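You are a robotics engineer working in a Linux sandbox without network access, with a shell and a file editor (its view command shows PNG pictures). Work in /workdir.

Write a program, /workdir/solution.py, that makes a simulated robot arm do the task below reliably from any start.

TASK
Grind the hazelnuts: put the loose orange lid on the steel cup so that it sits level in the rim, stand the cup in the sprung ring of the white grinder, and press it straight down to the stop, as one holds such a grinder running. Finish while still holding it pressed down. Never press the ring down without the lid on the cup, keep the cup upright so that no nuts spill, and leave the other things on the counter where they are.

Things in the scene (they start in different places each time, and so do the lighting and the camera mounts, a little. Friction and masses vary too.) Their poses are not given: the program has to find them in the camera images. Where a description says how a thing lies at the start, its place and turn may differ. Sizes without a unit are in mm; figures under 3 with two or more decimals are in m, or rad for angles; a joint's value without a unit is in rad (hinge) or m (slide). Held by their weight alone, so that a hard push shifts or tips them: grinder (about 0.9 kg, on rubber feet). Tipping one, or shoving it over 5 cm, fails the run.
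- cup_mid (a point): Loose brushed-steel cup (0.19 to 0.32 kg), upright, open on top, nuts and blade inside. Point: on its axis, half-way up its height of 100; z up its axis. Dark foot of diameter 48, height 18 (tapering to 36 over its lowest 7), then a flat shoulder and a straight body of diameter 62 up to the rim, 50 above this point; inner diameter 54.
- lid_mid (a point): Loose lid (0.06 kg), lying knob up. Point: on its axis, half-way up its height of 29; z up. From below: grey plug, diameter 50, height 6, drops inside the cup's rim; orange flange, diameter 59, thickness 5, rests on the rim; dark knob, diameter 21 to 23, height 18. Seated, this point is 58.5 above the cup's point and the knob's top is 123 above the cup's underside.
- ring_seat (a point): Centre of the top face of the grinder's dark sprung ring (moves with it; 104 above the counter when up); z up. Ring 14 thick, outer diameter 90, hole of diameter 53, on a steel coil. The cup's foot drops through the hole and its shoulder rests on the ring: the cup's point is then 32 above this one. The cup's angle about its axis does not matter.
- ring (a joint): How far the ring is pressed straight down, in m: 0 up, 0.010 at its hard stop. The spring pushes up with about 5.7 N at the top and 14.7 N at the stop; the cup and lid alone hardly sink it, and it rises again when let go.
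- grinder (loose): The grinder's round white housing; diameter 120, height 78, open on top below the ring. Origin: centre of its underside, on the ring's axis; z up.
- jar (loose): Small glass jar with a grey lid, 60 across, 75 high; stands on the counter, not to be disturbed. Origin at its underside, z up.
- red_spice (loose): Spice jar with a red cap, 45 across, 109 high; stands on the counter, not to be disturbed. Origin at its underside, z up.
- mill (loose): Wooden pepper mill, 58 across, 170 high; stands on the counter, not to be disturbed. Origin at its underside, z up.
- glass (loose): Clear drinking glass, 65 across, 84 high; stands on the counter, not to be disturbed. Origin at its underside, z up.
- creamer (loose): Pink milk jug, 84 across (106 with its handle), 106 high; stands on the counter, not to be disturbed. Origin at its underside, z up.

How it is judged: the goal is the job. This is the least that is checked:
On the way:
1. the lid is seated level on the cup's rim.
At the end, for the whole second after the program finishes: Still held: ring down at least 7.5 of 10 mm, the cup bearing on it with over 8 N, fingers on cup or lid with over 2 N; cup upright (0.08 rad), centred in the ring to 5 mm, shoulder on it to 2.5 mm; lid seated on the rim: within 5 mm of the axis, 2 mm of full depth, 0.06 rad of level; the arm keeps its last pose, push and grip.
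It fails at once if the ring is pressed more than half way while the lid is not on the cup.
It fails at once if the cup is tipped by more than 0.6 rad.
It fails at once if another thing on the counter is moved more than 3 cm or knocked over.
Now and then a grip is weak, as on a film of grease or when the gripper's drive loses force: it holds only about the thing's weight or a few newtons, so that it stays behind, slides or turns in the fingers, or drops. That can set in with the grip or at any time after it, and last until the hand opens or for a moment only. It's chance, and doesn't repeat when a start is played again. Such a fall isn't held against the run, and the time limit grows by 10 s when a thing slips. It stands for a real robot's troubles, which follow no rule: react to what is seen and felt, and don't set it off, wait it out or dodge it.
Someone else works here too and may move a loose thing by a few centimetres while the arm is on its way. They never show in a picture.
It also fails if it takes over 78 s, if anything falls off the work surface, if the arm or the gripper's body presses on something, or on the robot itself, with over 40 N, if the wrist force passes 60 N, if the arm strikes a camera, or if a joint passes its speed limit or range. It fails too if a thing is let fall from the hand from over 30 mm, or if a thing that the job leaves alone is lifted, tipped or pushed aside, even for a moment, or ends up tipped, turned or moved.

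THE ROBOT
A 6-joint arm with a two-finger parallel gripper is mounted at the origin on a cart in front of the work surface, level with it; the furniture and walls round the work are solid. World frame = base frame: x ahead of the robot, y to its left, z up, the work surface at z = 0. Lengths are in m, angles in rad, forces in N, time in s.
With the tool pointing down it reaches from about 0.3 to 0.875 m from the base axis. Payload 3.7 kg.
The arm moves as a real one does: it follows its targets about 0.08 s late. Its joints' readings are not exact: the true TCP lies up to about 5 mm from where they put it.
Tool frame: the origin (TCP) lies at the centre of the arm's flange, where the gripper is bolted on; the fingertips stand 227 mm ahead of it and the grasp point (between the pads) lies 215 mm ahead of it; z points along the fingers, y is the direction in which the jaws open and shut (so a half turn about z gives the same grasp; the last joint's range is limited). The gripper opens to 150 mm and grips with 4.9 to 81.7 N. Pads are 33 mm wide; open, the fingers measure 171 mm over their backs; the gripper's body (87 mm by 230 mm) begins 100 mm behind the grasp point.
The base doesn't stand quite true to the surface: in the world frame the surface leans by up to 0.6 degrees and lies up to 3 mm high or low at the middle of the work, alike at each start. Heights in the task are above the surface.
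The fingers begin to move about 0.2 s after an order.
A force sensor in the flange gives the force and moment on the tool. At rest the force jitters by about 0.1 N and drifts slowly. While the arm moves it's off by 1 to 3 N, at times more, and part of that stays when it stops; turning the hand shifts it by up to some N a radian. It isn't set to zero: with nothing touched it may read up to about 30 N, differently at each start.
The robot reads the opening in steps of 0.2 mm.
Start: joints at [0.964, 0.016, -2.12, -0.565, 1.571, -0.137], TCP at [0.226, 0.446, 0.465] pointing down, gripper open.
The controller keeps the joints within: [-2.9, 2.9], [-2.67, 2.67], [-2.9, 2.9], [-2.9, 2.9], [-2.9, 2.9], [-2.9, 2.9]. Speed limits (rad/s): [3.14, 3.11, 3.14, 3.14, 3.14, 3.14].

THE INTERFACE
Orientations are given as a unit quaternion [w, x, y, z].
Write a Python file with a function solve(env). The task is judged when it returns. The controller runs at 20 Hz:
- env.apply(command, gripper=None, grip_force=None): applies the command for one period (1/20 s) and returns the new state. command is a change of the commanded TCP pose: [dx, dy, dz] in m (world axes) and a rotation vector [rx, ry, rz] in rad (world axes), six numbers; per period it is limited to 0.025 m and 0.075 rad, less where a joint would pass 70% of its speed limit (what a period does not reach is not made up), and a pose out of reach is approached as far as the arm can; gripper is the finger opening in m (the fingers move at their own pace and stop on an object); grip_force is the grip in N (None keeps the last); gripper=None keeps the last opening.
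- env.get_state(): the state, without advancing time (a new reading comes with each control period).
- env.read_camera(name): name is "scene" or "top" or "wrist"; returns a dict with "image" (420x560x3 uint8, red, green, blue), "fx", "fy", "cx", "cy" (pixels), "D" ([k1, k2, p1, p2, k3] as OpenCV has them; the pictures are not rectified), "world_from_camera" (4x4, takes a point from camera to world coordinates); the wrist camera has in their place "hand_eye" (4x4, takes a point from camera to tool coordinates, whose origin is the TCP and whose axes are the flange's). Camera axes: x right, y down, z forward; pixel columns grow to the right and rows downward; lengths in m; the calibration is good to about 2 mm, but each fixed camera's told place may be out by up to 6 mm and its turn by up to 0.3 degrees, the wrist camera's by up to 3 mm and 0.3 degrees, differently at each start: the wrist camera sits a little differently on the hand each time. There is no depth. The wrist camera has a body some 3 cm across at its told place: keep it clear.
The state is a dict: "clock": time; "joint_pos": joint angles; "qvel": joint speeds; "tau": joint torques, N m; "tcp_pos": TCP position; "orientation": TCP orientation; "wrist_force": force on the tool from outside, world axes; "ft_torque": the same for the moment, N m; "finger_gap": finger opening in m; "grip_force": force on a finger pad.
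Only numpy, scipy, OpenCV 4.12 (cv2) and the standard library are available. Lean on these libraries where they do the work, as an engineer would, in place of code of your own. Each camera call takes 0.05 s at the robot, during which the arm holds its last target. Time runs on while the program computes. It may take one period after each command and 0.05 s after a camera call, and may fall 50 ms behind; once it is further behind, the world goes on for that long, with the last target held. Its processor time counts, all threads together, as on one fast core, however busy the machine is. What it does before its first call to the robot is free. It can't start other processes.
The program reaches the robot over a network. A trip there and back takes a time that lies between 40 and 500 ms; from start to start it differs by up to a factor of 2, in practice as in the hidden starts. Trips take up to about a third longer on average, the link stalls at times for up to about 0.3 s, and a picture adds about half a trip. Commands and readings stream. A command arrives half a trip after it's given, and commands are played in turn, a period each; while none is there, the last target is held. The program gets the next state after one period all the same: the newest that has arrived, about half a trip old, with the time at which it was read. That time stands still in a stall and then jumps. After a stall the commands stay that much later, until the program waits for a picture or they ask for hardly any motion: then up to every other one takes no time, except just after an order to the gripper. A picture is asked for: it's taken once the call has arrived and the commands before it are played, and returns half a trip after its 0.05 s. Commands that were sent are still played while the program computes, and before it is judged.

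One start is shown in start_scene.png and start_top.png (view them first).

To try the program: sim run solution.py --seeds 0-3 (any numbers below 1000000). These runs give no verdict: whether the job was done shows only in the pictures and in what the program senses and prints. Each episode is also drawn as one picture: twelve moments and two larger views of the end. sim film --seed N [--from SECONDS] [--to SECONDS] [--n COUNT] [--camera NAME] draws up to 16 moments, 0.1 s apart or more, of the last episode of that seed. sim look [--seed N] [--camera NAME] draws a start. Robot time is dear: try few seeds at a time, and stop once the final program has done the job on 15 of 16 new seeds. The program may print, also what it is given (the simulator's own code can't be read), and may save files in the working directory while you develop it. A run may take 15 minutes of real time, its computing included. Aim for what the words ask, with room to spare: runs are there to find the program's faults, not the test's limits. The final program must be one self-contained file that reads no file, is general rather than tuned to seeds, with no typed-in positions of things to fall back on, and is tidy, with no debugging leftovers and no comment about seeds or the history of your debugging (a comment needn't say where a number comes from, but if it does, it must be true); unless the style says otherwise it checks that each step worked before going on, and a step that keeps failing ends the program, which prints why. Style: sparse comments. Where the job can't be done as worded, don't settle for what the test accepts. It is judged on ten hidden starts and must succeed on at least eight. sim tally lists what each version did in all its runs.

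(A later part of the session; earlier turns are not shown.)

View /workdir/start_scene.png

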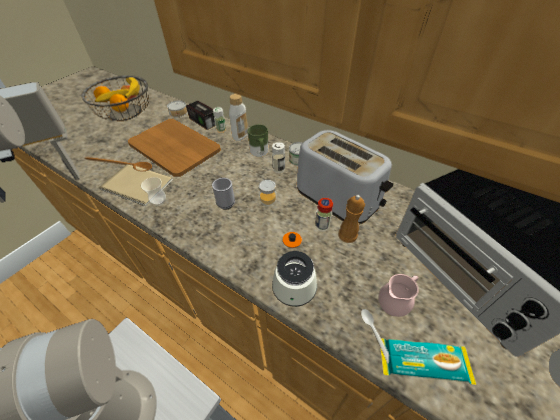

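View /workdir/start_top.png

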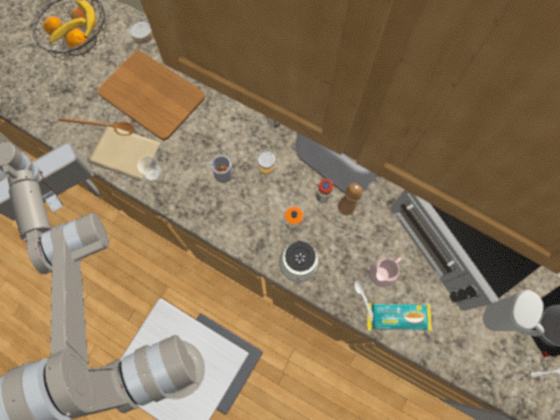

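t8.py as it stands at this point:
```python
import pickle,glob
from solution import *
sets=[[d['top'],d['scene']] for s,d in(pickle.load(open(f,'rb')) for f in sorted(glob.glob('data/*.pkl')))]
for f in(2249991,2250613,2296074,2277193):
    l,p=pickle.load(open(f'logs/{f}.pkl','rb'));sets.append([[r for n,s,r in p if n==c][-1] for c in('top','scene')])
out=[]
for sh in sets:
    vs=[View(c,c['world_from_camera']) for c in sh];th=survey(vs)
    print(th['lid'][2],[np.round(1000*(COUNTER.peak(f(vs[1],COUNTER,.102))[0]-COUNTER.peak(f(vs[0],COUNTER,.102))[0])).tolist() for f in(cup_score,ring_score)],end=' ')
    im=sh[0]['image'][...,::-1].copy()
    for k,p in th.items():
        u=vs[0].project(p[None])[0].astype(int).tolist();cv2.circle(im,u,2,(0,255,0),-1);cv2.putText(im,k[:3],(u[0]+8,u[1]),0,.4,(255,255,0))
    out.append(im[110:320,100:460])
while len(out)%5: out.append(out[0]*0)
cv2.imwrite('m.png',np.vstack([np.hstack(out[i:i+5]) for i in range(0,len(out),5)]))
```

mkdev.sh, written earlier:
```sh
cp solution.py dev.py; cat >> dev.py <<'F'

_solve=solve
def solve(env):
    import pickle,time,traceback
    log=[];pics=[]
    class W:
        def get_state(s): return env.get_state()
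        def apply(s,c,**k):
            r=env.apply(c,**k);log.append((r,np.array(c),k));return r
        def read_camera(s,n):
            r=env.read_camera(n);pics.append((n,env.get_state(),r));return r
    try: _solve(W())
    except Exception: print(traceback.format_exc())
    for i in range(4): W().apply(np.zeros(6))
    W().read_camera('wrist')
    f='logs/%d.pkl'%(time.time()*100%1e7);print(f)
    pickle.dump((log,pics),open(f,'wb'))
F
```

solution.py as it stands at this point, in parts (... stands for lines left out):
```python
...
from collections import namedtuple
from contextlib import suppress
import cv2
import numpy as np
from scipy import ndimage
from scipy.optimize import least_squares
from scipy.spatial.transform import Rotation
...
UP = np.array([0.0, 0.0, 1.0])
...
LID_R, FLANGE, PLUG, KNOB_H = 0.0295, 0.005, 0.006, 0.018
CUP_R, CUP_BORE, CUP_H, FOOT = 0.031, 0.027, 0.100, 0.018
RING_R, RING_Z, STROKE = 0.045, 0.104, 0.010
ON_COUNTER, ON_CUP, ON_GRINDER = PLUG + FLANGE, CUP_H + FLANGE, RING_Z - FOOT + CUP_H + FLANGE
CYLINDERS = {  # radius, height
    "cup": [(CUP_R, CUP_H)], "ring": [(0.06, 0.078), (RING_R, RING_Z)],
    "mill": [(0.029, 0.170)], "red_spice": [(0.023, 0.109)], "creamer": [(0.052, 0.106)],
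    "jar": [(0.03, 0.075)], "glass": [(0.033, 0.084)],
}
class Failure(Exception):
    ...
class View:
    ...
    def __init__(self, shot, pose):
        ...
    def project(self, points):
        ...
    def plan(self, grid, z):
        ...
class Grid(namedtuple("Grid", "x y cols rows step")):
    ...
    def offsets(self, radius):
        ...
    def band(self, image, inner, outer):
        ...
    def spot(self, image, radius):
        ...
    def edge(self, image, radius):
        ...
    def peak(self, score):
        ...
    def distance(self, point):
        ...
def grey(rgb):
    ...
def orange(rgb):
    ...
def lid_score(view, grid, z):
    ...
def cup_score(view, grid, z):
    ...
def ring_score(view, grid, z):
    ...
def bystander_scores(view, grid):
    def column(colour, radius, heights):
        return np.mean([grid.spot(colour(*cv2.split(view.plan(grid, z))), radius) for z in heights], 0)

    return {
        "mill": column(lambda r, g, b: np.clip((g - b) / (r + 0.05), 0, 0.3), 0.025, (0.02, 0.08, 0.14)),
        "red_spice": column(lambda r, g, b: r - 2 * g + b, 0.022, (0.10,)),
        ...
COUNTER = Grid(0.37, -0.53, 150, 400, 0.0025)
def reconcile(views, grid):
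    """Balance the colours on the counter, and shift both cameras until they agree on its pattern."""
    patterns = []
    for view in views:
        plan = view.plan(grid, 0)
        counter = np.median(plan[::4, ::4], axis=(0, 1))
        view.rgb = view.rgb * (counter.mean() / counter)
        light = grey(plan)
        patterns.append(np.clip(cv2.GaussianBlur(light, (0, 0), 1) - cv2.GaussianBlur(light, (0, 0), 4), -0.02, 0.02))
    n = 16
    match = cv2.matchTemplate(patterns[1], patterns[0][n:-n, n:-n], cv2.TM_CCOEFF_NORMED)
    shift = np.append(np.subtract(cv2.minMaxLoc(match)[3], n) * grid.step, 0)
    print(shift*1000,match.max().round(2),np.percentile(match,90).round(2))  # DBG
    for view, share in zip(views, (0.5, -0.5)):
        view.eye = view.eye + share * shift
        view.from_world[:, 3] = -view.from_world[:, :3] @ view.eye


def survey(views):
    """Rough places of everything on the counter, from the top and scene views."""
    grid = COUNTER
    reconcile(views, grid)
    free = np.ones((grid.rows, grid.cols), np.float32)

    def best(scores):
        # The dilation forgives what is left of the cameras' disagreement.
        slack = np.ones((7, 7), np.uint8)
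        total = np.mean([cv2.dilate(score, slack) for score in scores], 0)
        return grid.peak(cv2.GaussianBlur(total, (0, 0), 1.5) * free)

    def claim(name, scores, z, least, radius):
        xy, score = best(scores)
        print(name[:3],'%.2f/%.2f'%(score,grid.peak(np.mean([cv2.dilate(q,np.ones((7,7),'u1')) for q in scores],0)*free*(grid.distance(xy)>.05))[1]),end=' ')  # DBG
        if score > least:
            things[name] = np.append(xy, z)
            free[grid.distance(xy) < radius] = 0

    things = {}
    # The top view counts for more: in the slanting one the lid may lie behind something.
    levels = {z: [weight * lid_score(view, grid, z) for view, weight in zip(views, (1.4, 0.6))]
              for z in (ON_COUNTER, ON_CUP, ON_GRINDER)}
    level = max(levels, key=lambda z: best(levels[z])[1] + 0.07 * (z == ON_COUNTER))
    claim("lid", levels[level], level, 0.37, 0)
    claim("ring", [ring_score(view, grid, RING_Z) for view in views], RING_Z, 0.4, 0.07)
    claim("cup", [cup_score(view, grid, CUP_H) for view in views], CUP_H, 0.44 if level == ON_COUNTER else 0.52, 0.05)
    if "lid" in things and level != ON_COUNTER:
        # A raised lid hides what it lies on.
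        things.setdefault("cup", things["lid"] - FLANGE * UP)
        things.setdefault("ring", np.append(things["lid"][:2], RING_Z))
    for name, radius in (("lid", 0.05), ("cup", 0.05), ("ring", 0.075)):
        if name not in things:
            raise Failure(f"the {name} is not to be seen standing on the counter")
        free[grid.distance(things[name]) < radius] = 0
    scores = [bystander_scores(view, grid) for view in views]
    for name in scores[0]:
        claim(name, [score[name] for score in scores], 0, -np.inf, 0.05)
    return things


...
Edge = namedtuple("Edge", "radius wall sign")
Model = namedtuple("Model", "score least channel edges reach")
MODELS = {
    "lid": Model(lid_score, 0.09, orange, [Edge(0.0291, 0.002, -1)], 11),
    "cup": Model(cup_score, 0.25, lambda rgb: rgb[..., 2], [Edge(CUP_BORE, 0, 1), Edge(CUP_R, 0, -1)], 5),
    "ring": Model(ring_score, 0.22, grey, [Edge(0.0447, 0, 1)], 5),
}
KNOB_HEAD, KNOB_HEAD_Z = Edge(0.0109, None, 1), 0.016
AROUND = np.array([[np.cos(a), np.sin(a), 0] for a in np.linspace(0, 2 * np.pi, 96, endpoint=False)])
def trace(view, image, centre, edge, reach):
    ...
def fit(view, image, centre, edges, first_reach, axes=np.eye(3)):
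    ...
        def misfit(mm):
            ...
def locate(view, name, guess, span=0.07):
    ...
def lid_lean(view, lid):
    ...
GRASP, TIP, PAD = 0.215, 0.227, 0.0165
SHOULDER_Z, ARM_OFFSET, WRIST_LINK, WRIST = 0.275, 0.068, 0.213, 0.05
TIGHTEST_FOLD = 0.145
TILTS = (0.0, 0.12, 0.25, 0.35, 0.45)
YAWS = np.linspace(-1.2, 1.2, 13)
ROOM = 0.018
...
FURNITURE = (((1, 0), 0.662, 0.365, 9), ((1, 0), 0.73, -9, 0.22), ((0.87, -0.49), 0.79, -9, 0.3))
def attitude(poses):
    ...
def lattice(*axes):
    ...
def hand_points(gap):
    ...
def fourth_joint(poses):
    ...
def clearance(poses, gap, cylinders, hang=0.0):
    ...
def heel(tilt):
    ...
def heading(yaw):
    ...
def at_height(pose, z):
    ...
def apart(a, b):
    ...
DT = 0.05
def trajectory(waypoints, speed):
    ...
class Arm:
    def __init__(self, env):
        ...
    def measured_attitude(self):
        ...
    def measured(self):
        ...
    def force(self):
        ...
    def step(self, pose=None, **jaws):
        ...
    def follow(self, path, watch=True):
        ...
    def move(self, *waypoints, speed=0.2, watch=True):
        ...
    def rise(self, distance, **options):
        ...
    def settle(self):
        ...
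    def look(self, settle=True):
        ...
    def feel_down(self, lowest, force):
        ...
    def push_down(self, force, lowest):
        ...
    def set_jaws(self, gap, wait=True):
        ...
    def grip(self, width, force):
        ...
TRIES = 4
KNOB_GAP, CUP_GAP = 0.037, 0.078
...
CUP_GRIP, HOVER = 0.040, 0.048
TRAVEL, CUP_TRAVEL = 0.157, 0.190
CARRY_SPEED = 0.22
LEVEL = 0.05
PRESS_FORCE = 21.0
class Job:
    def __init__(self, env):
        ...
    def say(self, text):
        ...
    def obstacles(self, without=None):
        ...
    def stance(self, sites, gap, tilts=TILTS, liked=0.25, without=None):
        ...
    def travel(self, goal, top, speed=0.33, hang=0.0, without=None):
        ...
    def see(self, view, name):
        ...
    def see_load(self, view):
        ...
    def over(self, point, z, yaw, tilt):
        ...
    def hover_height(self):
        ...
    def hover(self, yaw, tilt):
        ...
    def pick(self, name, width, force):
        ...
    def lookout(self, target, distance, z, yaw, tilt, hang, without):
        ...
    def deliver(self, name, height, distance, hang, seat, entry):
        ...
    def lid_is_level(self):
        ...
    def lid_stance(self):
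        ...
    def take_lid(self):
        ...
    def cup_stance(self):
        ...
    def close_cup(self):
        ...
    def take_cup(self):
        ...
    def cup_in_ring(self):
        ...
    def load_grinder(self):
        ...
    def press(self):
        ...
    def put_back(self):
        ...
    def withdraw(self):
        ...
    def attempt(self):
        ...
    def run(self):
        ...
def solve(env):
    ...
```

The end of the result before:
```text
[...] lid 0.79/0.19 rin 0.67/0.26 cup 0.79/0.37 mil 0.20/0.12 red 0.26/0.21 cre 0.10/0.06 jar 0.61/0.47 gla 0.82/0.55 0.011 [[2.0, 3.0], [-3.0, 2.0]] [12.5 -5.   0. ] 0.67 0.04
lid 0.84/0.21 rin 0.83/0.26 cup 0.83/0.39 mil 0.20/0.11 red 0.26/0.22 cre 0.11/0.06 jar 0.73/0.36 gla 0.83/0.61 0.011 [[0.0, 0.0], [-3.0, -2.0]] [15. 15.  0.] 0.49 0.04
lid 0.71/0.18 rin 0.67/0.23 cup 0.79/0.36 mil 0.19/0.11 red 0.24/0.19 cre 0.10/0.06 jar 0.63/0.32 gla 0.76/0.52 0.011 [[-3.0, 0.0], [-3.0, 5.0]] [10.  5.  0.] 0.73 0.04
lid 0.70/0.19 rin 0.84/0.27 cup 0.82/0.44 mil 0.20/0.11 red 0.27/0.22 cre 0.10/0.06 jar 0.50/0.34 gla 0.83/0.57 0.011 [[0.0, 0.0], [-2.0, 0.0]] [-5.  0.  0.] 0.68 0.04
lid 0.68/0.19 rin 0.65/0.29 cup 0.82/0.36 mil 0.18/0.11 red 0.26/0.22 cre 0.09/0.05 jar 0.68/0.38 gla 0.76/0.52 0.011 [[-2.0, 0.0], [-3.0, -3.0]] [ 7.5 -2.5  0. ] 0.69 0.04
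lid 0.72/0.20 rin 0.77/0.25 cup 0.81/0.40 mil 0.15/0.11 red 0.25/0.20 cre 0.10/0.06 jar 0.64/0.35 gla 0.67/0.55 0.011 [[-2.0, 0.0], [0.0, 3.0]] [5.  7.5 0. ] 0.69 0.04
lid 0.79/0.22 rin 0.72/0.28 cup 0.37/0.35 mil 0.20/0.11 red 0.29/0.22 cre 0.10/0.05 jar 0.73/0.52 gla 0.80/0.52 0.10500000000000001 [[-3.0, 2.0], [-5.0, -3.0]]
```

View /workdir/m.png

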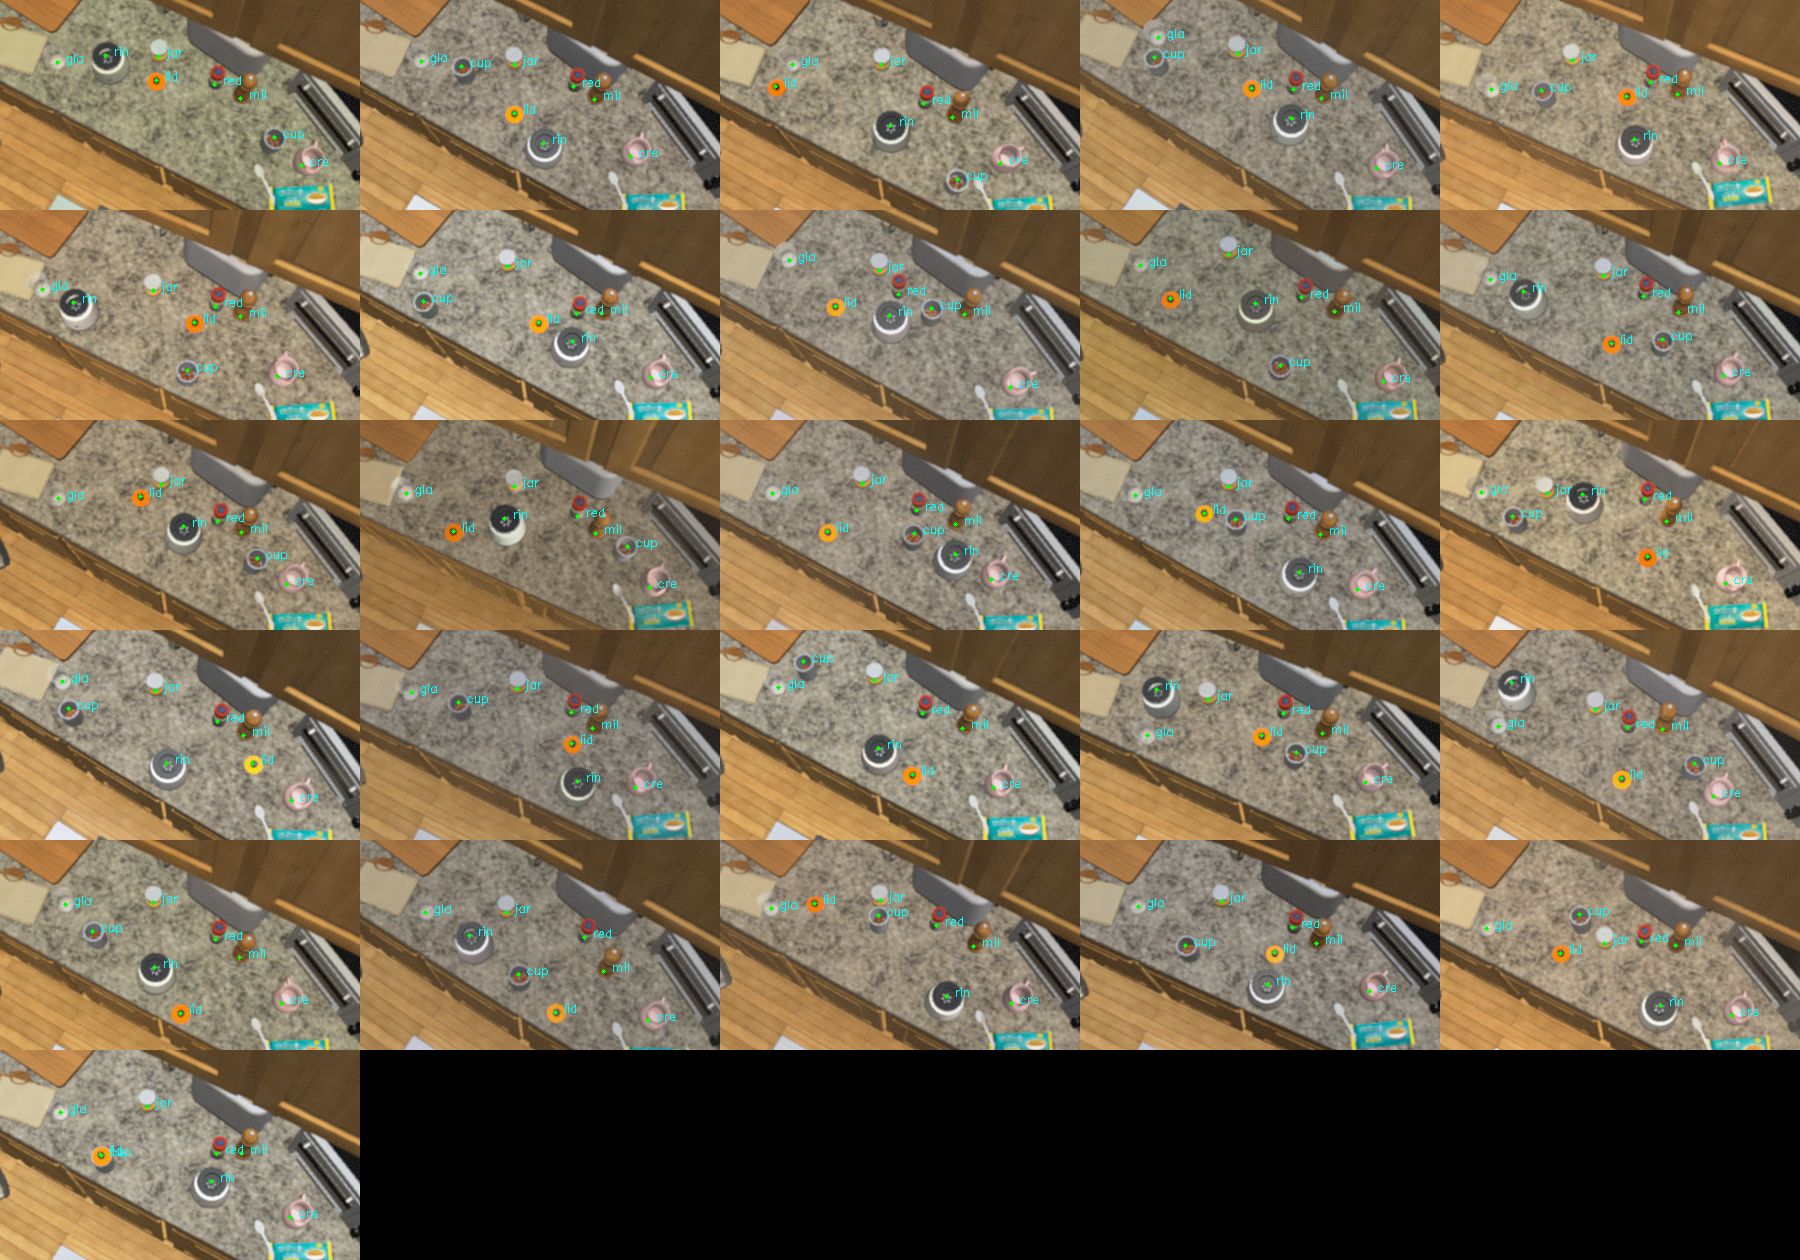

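```bash
cd /workdir; python3 - <<'E'
s=open('solution.py').read()
def rep(a,b):
    global s
    assert s.count(a)==1,(a,s.count(a))
    s=s.replace(a,b)
rep("0.44 if level == ON_COUNTER else 0.52","0.54")
rep("lambda r, g, b: r - 2 * g + b, 0.022","lambda r, g, b: np.maximum(r - 2 * g + b, 0), 0.022")
rep('''        patterns.append(np.clip(cv2.GaussianBlur(light, (0, 0), 1) - cv2.GaussianBlur(light, (0, 0), 4), -0.02, 0.02))
''','''        speckle = cv2.GaussianBlur(light, (0, 0), 1) - cv2.GaussianBlur(light, (0, 0), 4)
        patterns.append(np.clip(speckle, -0.02, 0.02))
''')
open('solution.py','w').write(s)
E
python3 t8.py | grep -o 'red [0-9./]*' | tr '\n' ' '; sed -i '/# DBG/d' solution.py; sh mkdev.sh; sed -n '/^_loc=/,$p' ic.py > tail.txt; cat dev.py tail.txt > ic.py; sim run ic.py --seeds 40
```

```text
red 0.24/0.11 red 0.24/0.09 red 0.25/0.09 red 0.23/0.08 red 0.23/0.10 red 0.23/0.10 red 0.27/0.08 red 0.24/0.08 red 0.23/0.11 red 0.24/0.10 red 0.25/0.09 red 0.26/0.09 red 0.24/0.09 red 0.23/0.08 red 0.23/0.10 red 0.26/0.08 red 0.22/0.08 red 0.27/0.09 red 0.25/0.08 red 0.24/0.09 red 0.25/0.11 red 0.22/0.08 red 0.25/0.10 red 0.24/0.08 red 0.24/0.07 red 0.27/0.08 seed 40: ran (54.1 s, 0.38 s of it while the program computed)
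  peaks (forces smoothed over 0.04 s; joint_speed as a share of its limit): {'wrist_N': 24.23, 'joint_speed': 0.54}
  printed:
      8.2 s  lid in hand
    INJECT cup off
     12.8 s  it did not go into the cup
     18.8 s  the lid leans 0.003 rad
     18.8 s  lid on the cup, [ 0.1 -0.2 -2.3] mm from its seat
    INJECT poor
     20.2 s  poor grip on the cup: 61 mm, 45 N
     21.0 s  the lid leans 0.008 rad
     22.8 s  cup in hand
    INJECT ring unseen
     24.7 s  x
     34.7 s  the lid leans 0.003 rad
     37.6 s  cup in hand
     46.1 s  the lid leans 0.005 rad
     46.1 s  cup in the ring, its lid 1.8 mm off the axis
     52.4 s  pressing with [-0.9 -0.6 21.1] N, the lid has gone [  0.2  -0.1 -10.4] mm
     52.4 s  done: holding the cup pressed down
    logs/2309881.pkl
seed 40 drawn, picture: /workdir/pics/film_45_40.png
1 run
```

```bash
cd /workdir; md5sum solution.py; sim run solution.py --seeds 100-107 | grep -v printed | sed 's/(forces.*limit)//'
```

```text
b4647ca5c1aa1d1e3225cd07c8c81805  solution.py
seed 100: ran (33.32 s, 0.17 s of it while the program computed)
  peaks : {'wrist_N': 23.98, 'joint_speed': 0.34}
      7.9 s  lid in hand
     14.5 s  the lid leans 0.010 rad
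     14.5 s  lid on the cup, [ 0.2 -0.1 -1.3] mm from its seat
     16.8 s  cup in hand
     26.1 s  the lid leans 0.004 rad
     26.1 s  cup in the ring, its lid 0.9 mm off the axis
     32.0 s  pressing with [-1.8  2.1 23.1] N, the lid has gone [  1.6  -1.1 -10.1] mm
     32.0 s  done: holding the cup pressed down
seed 101: ran (35.71 s, 0.18 s of it while the program computed)
  peaks : {'wrist_N': 24.75, 'joint_speed': 0.39}
      8.5 s  lid in hand
     15.2 s  the lid leans 0.012 rad
     15.2 s  lid on the cup, [-0.1 -1.1 -1.9] mm from its seat
     17.6 s  cup in hand
     27.2 s  the lid leans 0.002 rad
     27.2 s  cup in the ring, its lid 0.9 mm off the axis
     34.4 s  pressing with [-0.3  0.3 20.2] N, the lid has gone [  0.1  -0.4 -10.3] mm
     34.4 s  done: holding the cup pressed down
seed 102: ran (33.89 s, 0.24 s of it while the program computed)
  peaks : {'wrist_N': 25.02, 'joint_speed': 0.46}; upsets: ['lid was moved 26 mm at 2.3 s']
      7.9 s  lid in hand
     13.9 s  the lid leans 0.008 rad
     13.9 s  lid on the cup, [ 0.2 -0.7 -1.6] mm from its seat
     16.2 s  cup in hand
     26.5 s  the lid leans 0.011 rad
     26.5 s  cup in the ring, its lid 1.5 mm off the axis
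     32.5 s  pressing with [-0.  -0.3 20.5] N, the lid has gone [ 1.8  0.5 -9.9] mm
     32.5 s  done: holding the cup pressed down
seed 103: ran (33.06 s, 0.42 s of it while the program computed)
  peaks : {'wrist_N': 21.57, 'joint_speed': 0.31}; upsets: ['lid was moved 18 mm at 2.0 s']
      8.0 s  lid in hand
     14.8 s  the lid leans 0.002 rad
     14.8 s  lid on the cup, [ 0.1 -1.5 -1.7] mm from its seat
     17.2 s  cup in hand
     25.2 s  the lid leans 0.002 rad
     25.2 s  cup in the ring, its lid 0.9 mm off the axis
     31.7 s  pressing with [-1.3  0.3 21.5] N, the lid has gone [ 0.4 -0.2 -9.8] mm
     31.7 s  done: holding the cup pressed down
seed 104: ran (40.41 s, 0.28 s of it while the program computed)
  peaks : {'wrist_N': 24.83, 'joint_speed': 0.55}
      9.0 s  lid in hand
     17.0 s  the lid leans 0.007 rad
     17.0 s  lid on the cup, [ 0.2 -0.4 -1.7] mm from its seat
     22.0 s  cup in hand
     32.0 s  the lid leans 0.011 rad
     32.0 s  cup in the ring, its lid 1.1 mm off the axis
     39.0 s  pressing with [-0.2 -0.4 20.2] N, the lid has gone [  0.1  -0.1 -10.2] mm
     39.0 s  done: holding the cup pressed down
seed 105: ran (38.18 s, 0.23 s of it while the program computed)
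  peaks : {'wrist_N': 24.63, 'joint_speed': 0.49}; upsets: ['lid was moved 29 mm at 2.9 s']
      8.9 s  lid in hand
     16.2 s  the lid leans 0.008 rad
     16.2 s  lid on the cup, [ 0.8 -0.6 -2. ] mm from its seat
     20.6 s  cup in hand
     29.9 s  the lid leans 0.006 rad
     29.9 s  cup in the ring, its lid 1.2 mm off the axis
     36.8 s  pressing with [ 0.3 -1.  20.7] N, the lid has gone [  0.2   0.  -10.3] mm
     36.8 s  done: holding the cup pressed down
seed 106: ran (33.58 s, 0.13 s of it while the program computed)
  peaks : {'wrist_N': 24.68, 'joint_speed': 0.35}
      8.2 s  lid in hand
     15.0 s  the lid leans 0.009 rad
     15.0 s  lid on the cup, [-0.1 -0.1 -1.7] mm from its seat
     17.3 s  cup in hand
     25.6 s  the lid leans 0.009 rad
     25.6 s  cup in the ring, its lid 0.8 mm off the axis
     32.2 s  pressing with [-0.5  0.3 20.4] N, the lid has gone [ -0.1  -0.4 -10.3] mm
     32.2 s  done: holding the cup pressed down
seed 107: ran (34.46 s, 0.13 s of it while the program computed)
  peaks : {'wrist_N': 23.74, 'joint_speed': 0.39}
      8.1 s  lid in hand
     15.1 s  the lid leans 0.009 rad
     15.1 s  lid on the cup, [ 0.2  0.5 -2.7] mm from its seat
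     17.3 s  cup in hand
     26.8 s  the lid leans 0.011 rad
     26.8 s  cup in the ring, its lid 1.0 mm off the axis
     33.1 s  pressing with [-0.9  0.3 20.8] N, the lid has gone [  0.1  -0.5 -10.3] mm
     33.1 s  done: holding the cup pressed down
seed 100 drawn, picture: /workdir/pics/film_53_100.png
seed 101 drawn, picture: /workdir/pics/film_53_101.png
seed 102 drawn, picture: /workdir/pics/film_53_102.png
seed 103 drawn, picture: /workdir/pics/film_53_103.png
seed 104 drawn, picture: /workdir/pics/film_53_104.png
seed 105 drawn, picture: /workdir/pics/film_53_105.png
seed 106 drawn, picture: /workdir/pics/film_53_106.png
seed 107 drawn, picture: /workdir/pics/film_53_107.png
8 run
```

```bash
cd /workdir; sim run solution.py --seeds 108-115 | grep -v printed | sed 's/(forces.*limit)//'
```

```text
seed 108: ran (34.18 s, 0.11 s of it while the program computed)
  peaks : {'wrist_N': 23.56, 'joint_speed': 0.54}; upsets: ['lid was moved 27 mm at 2.0 s']
      8.6 s  lid in hand
     15.1 s  the lid leans 0.008 rad
     15.1 s  lid on the cup, [ 0.3 -0.1 -1.4] mm from its seat
     17.4 s  cup in hand
     26.7 s  the lid leans 0.008 rad
     26.7 s  cup in the ring, its lid 1.4 mm off the axis
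     32.8 s  pressing with [-0.1  0.7 19.7] N, the lid has gone [  0.1  -0.4 -10.2] mm
     32.8 s  done: holding the cup pressed down
seed 109: ran (36.99 s, 0.28 s of it while the program computed)
  peaks : {'wrist_N': 25.24, 'joint_speed': 0.48}
      9.2 s  lid in hand
     16.7 s  the lid leans 0.008 rad
     16.7 s  lid on the cup, [ 0.3 -0.3 -2.3] mm from its seat
     19.1 s  cup in hand
     28.4 s  the lid leans 0.005 rad
     28.4 s  cup in the ring, its lid 0.9 mm off the axis
     35.6 s  pressing with [ 0.4  0.1 20. ] N, the lid has gone [ -0.   -0.2 -10.5] mm
     35.6 s  done: holding the cup pressed down
seed 110: ran (35.49 s, 0.08 s of it while the program computed)
  peaks : {'wrist_N': 24.0, 'joint_speed': 0.34}
      8.5 s  lid in hand
     15.4 s  the lid leans 0.007 rad
     15.4 s  lid on the cup, [-0.  -0.3 -1.3] mm from its seat
     17.9 s  cup in hand
     27.3 s  the lid leans 0.014 rad
     27.3 s  cup in the ring, its lid 0.4 mm off the axis
     34.1 s  pressing with [ 0.2 -0.4 20.4] N, the lid has gone [ 0.4 -0.6 -9.8] mm
     34.1 s  done: holding the cup pressed down
seed 111: ran (37.44 s, 0.18 s of it while the program computed)
  peaks : {'wrist_N': 24.95, 'joint_speed': 0.44}
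      9.7 s  lid in hand
     16.7 s  the lid leans 0.013 rad
     16.7 s  lid on the cup, [-0.4  1.1 -1.4] mm from its seat
     19.1 s  cup in hand
     28.8 s  the lid leans 0.013 rad
     28.8 s  cup in the ring, its lid 0.6 mm off the axis
     36.1 s  pressing with [ 0.2 -0.3 19.8] N, the lid has gone [  0.2  -0.6 -10.2] mm
     36.1 s  done: holding the cup pressed down
seed 112: ran (35.39 s, 0.12 s of it while the program computed)
  peaks : {'wrist_N': 23.9, 'joint_speed': 0.4}
      8.0 s  lid in hand
     16.1 s  the lid leans 0.005 rad
     16.1 s  lid on the cup, [-0.2 -0.4 -2. ] mm from its seat
     18.4 s  cup in hand
     27.4 s  the lid leans 0.007 rad
     27.4 s  cup in the ring, its lid 0.8 mm off the axis
     34.0 s  pressing with [-0.2  0.1 20.4] N, the lid has gone [  0.1  -0.1 -10.2] mm
     34.0 s  done: holding the cup pressed down
seed 113: ran (34.43 s, 0.25 s of it while the program computed)
  peaks : {'wrist_N': 23.73, 'joint_speed': 0.43}
      8.3 s  lid in hand
     14.4 s  the lid leans 0.009 rad
     14.4 s  lid on the cup, [ 0.1 -0.  -2.4] mm from its seat
     16.7 s  cup in hand
     26.7 s  the lid leans 0.014 rad
     26.7 s  cup in the ring, its lid 0.7 mm off the axis
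     33.1 s  pressing with [ 0.1 -0.9 19.7] N, the lid has gone [ 0.1  0.3 -9.9] mm
     33.1 s  done: holding the cup pressed down
seed 114: ran (34.78 s, 0.28 s of it while the program computed)
  peaks : {'wrist_N': 24.62, 'joint_speed': 0.43}
      8.6 s  lid in hand
     15.3 s  the lid leans 0.007 rad
     15.3 s  lid on the cup, [ 0.2 -0.4 -2.4] mm from its seat
     17.6 s  cup in hand
     26.8 s  the lid leans 0.004 rad
     26.8 s  cup in the ring, its lid 1.4 mm off the axis
     33.4 s  pressing with [-0.1 -0.4 20.5] N, the lid has gone [  0.3   0.1 -10.5] mm
     33.4 s  done: holding the cup pressed down
seed 115: ran (33.59 s, 0.27 s of it while the program computed)
  peaks : {'wrist_N': 27.58, 'joint_speed': 0.34}
      8.2 s  lid in hand
     14.0 s  the lid leans 0.009 rad
     14.0 s  lid on the cup, [-0.1  0.1 -1.5] mm from its seat
     16.4 s  cup in hand
     26.2 s  the lid leans 0.006 rad
     26.2 s  cup in the ring, its lid 1.6 mm off the axis
     32.2 s  pressing with [-0.2  0.6 20.6] N, the lid has gone [  2.6   0.7 -10. ] mm
     32.2 s  done: holding the cup pressed down
seed 108 drawn, picture: /workdir/pics/film_61_108.png
seed 109 drawn, picture: /workdir/pics/film_61_109.png
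seed 110 drawn, picture: /workdir/pics/film_61_110.png
seed 111 drawn, picture: /workdir/pics/film_61_111.png
seed 112 drawn, picture: /workdir/pics/film_61_112.png
seed 113 drawn, picture: /workdir/pics/film_61_113.png
seed 114 drawn, picture: /workdir/pics/film_61_114.png
seed 115 drawn, picture: /workdir/pics/film_61_115.png
8 run
```

```bash
cd /workdir; python3 - <<'E'
import cv2,glob,numpy as np
o=[]
for s in range(100,116):
    f=cv2.imread(glob.glob(f'pics/film_*_{s}.png')[0])
    a,b=f[55:205,90:250],f[505:655,990:1150]
    o.append(cv2.resize(np.hstack([a,b,cv2.convertScaleAbs(cv2.absdiff(a,b),alpha=3)]),None,fx=1.33,fy=1.33,interpolation=2))
o+=[o[0]*0]*2
cv2.imwrite('m.png',np.vstack([np.hstack(o[i:i+3]) for i in range(0,18,3)]))
E
sim tally; md5sum solution.py; grep -n -i -e dbg -e seed solution.py; awk 'length>120' solution.py; wc -l solution.py
```

View /workdir/m.png

View /workdir/pics/film_61_115.png

```text
versions 1-2: 21 runs
version 3, probe.py: 1 runs, on seeds 1; peak wrist force 1 N, highest fall 0 mm, largest shift of a thing to be left alone 0 mm
version 4, dev.py: 1 runs, on seeds 1; peak wrist force 0 N, highest fall 0 mm, largest shift of a thing to be left alone 0 mm
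version 5, dev.py: 1 runs, on seeds 1; peak wrist force 19 N, highest fall 0 mm, largest shift of a thing to be left alone 0 mm
version 6, dev.py: 4 runs, on seeds 17,21,27-28; peak wrist force 21 N, highest fall 0 mm, largest shift of a thing to be left alone 0 mm
version 7, dev.py: 6 runs, on seeds 16,24,26,29-31; peak wrist force 26 N, highest fall 0 mm, largest shift of a thing to be left alone 0 mm
version 8, ia.py: 2 runs, on seeds 17,28; peak wrist force 22 N, highest fall 108 mm, largest shift of a thing to be left alone 0 mm
version 9, ib.py: 2 runs, on seeds 16,28; peak wrist force 15 N, highest fall 871 mm, largest shift of a thing to be left alone 1058 mm
version 10, ib.py: 4 runs, on seeds 16,24,28,30; peak wrist force 25 N, highest fall 99 mm, largest shift of a thing to be left alone 0 mm
version 11, ic.py: 1 runs, on seeds 40; peak wrist force 0 N, highest fall 0 mm, largest shift of a thing to be left alone 0 mm
version 12, id.py: 1 runs, on seeds 41; peak wrist force 25 N, highest fall 0 mm, largest shift of a thing to be left alone 0 mm
version 13, ic.py: 1 runs, on seeds 40; peak wrist force 24 N, highest fall 3 mm, largest shift of a thing to be left alone 0 mm
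version 14, solution.py as it stands: 16 runs, on seeds 100-115; peak wrist force 28 N, highest fall 0 mm, largest shift of a thing to be left alone 0 mm
b4647ca5c1aa1d1e3225cd07c8c81805  solution.py
802 solution.py
```

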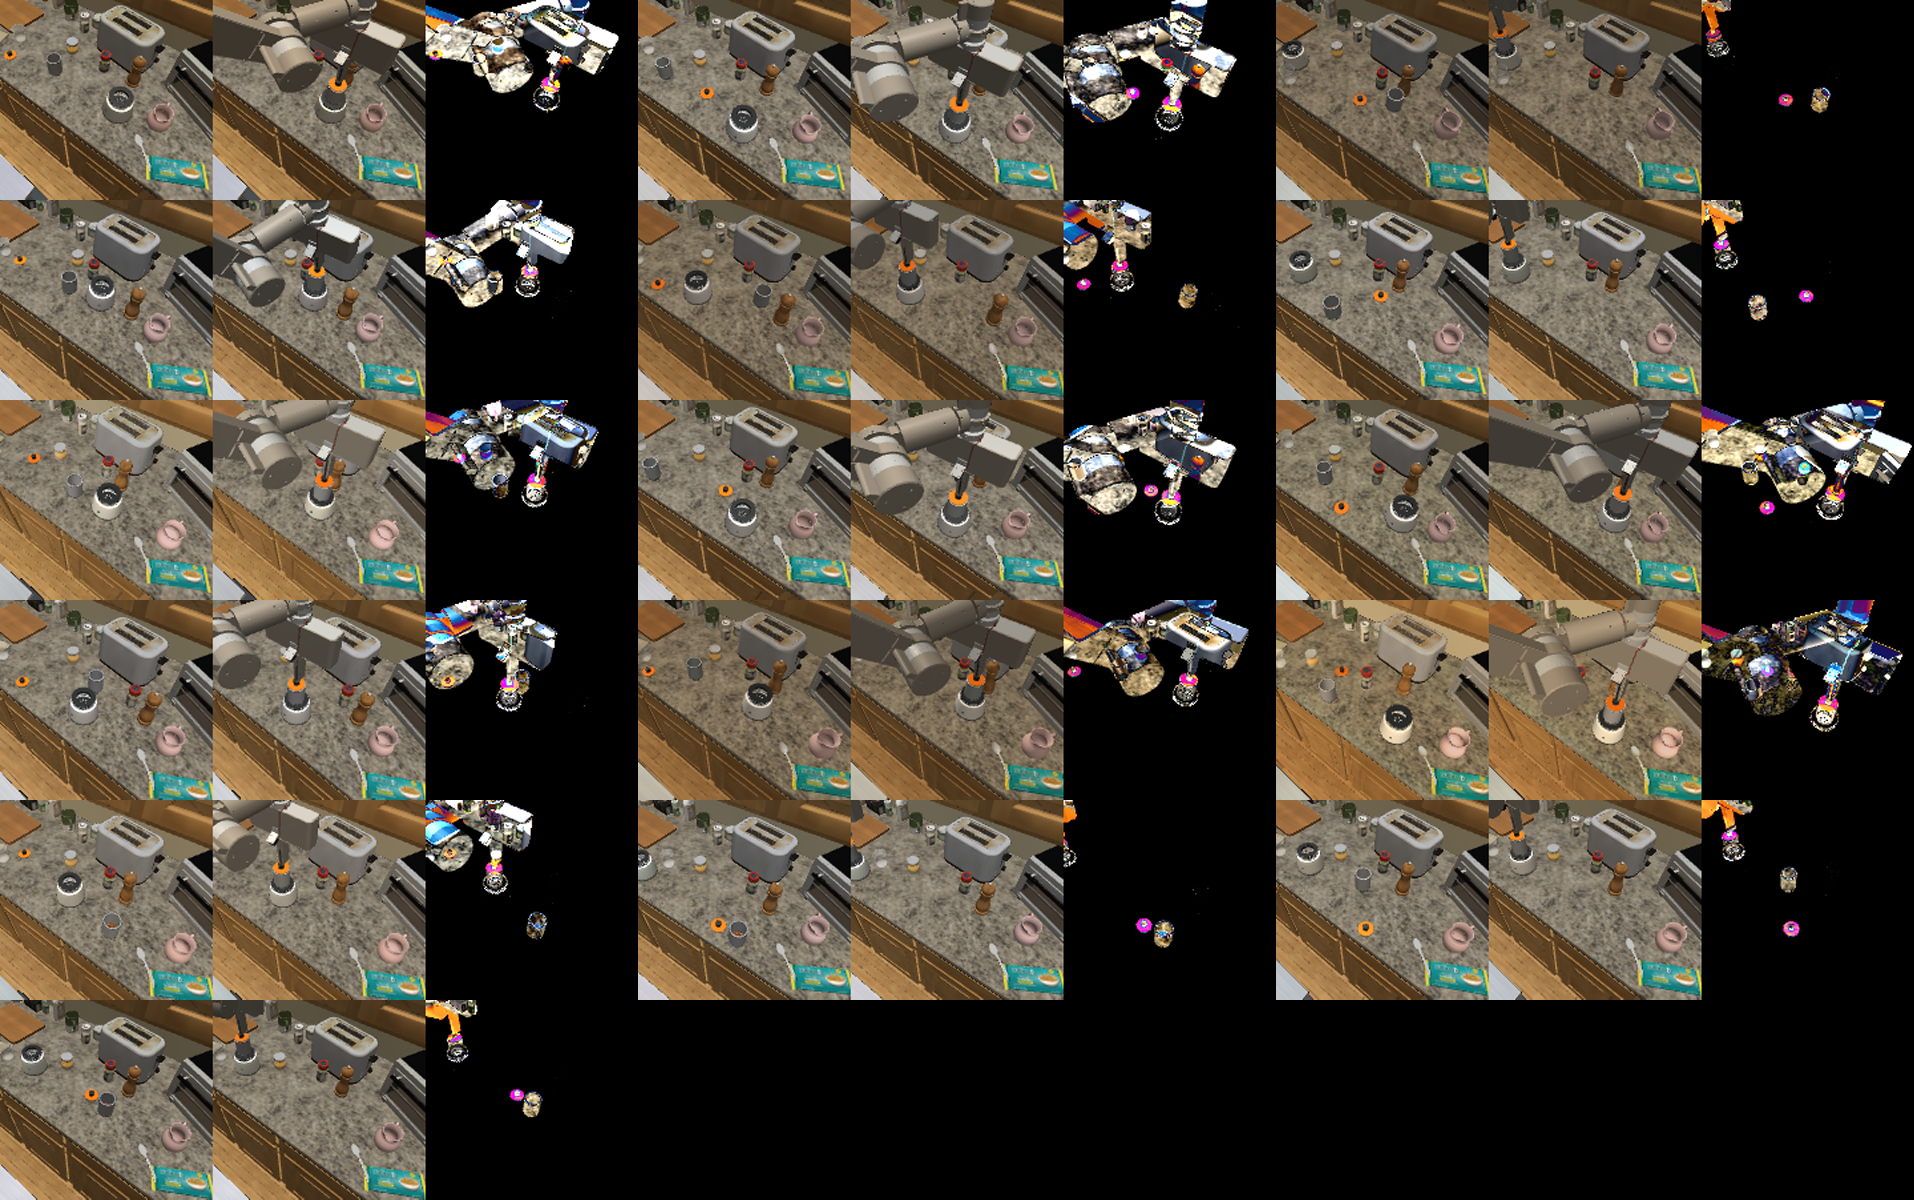

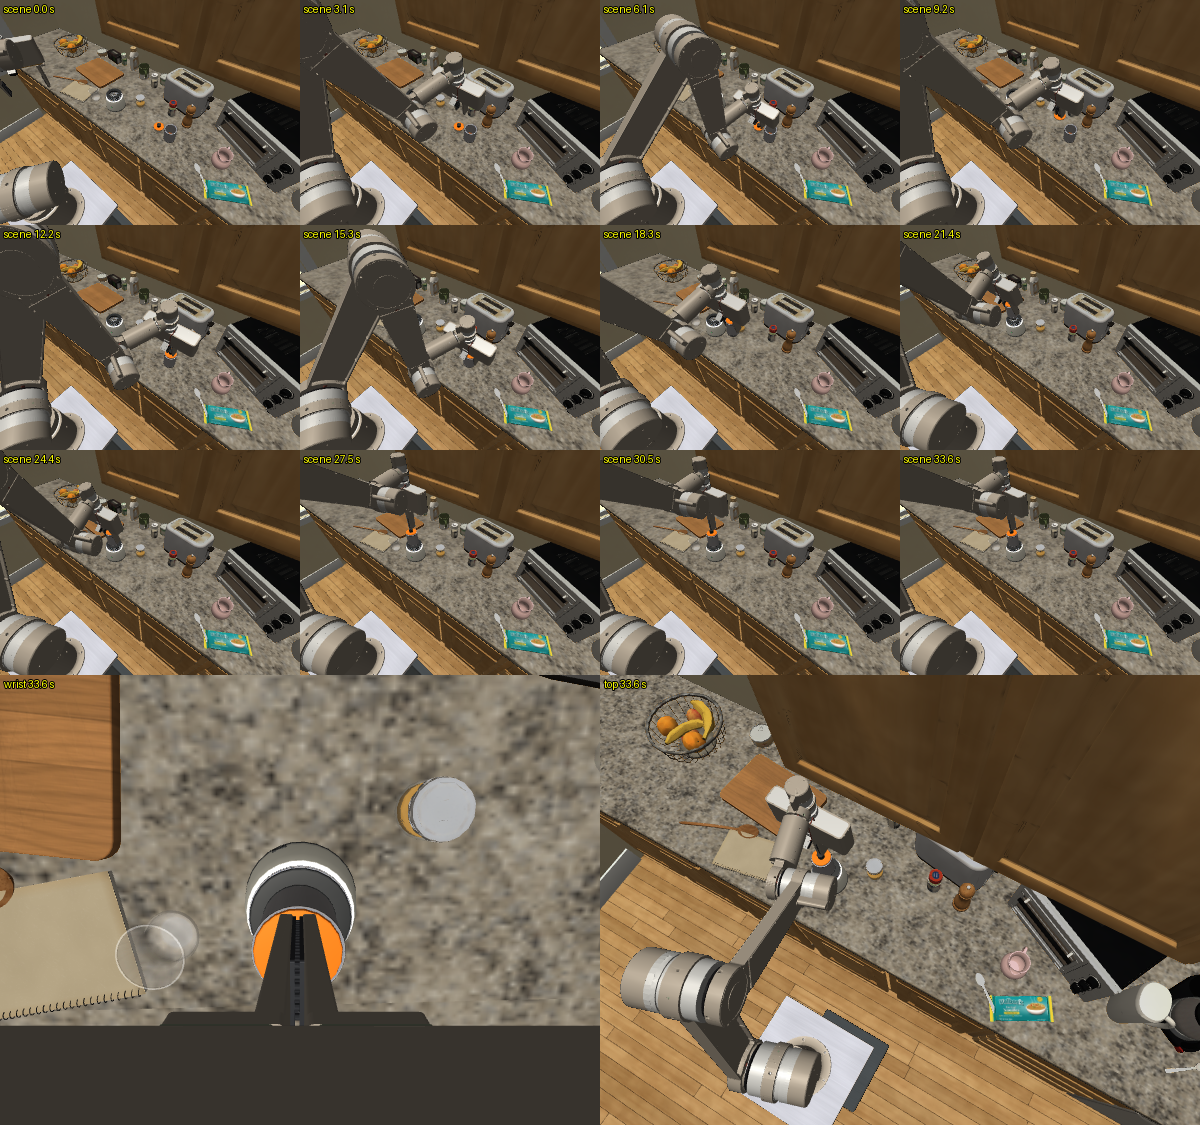

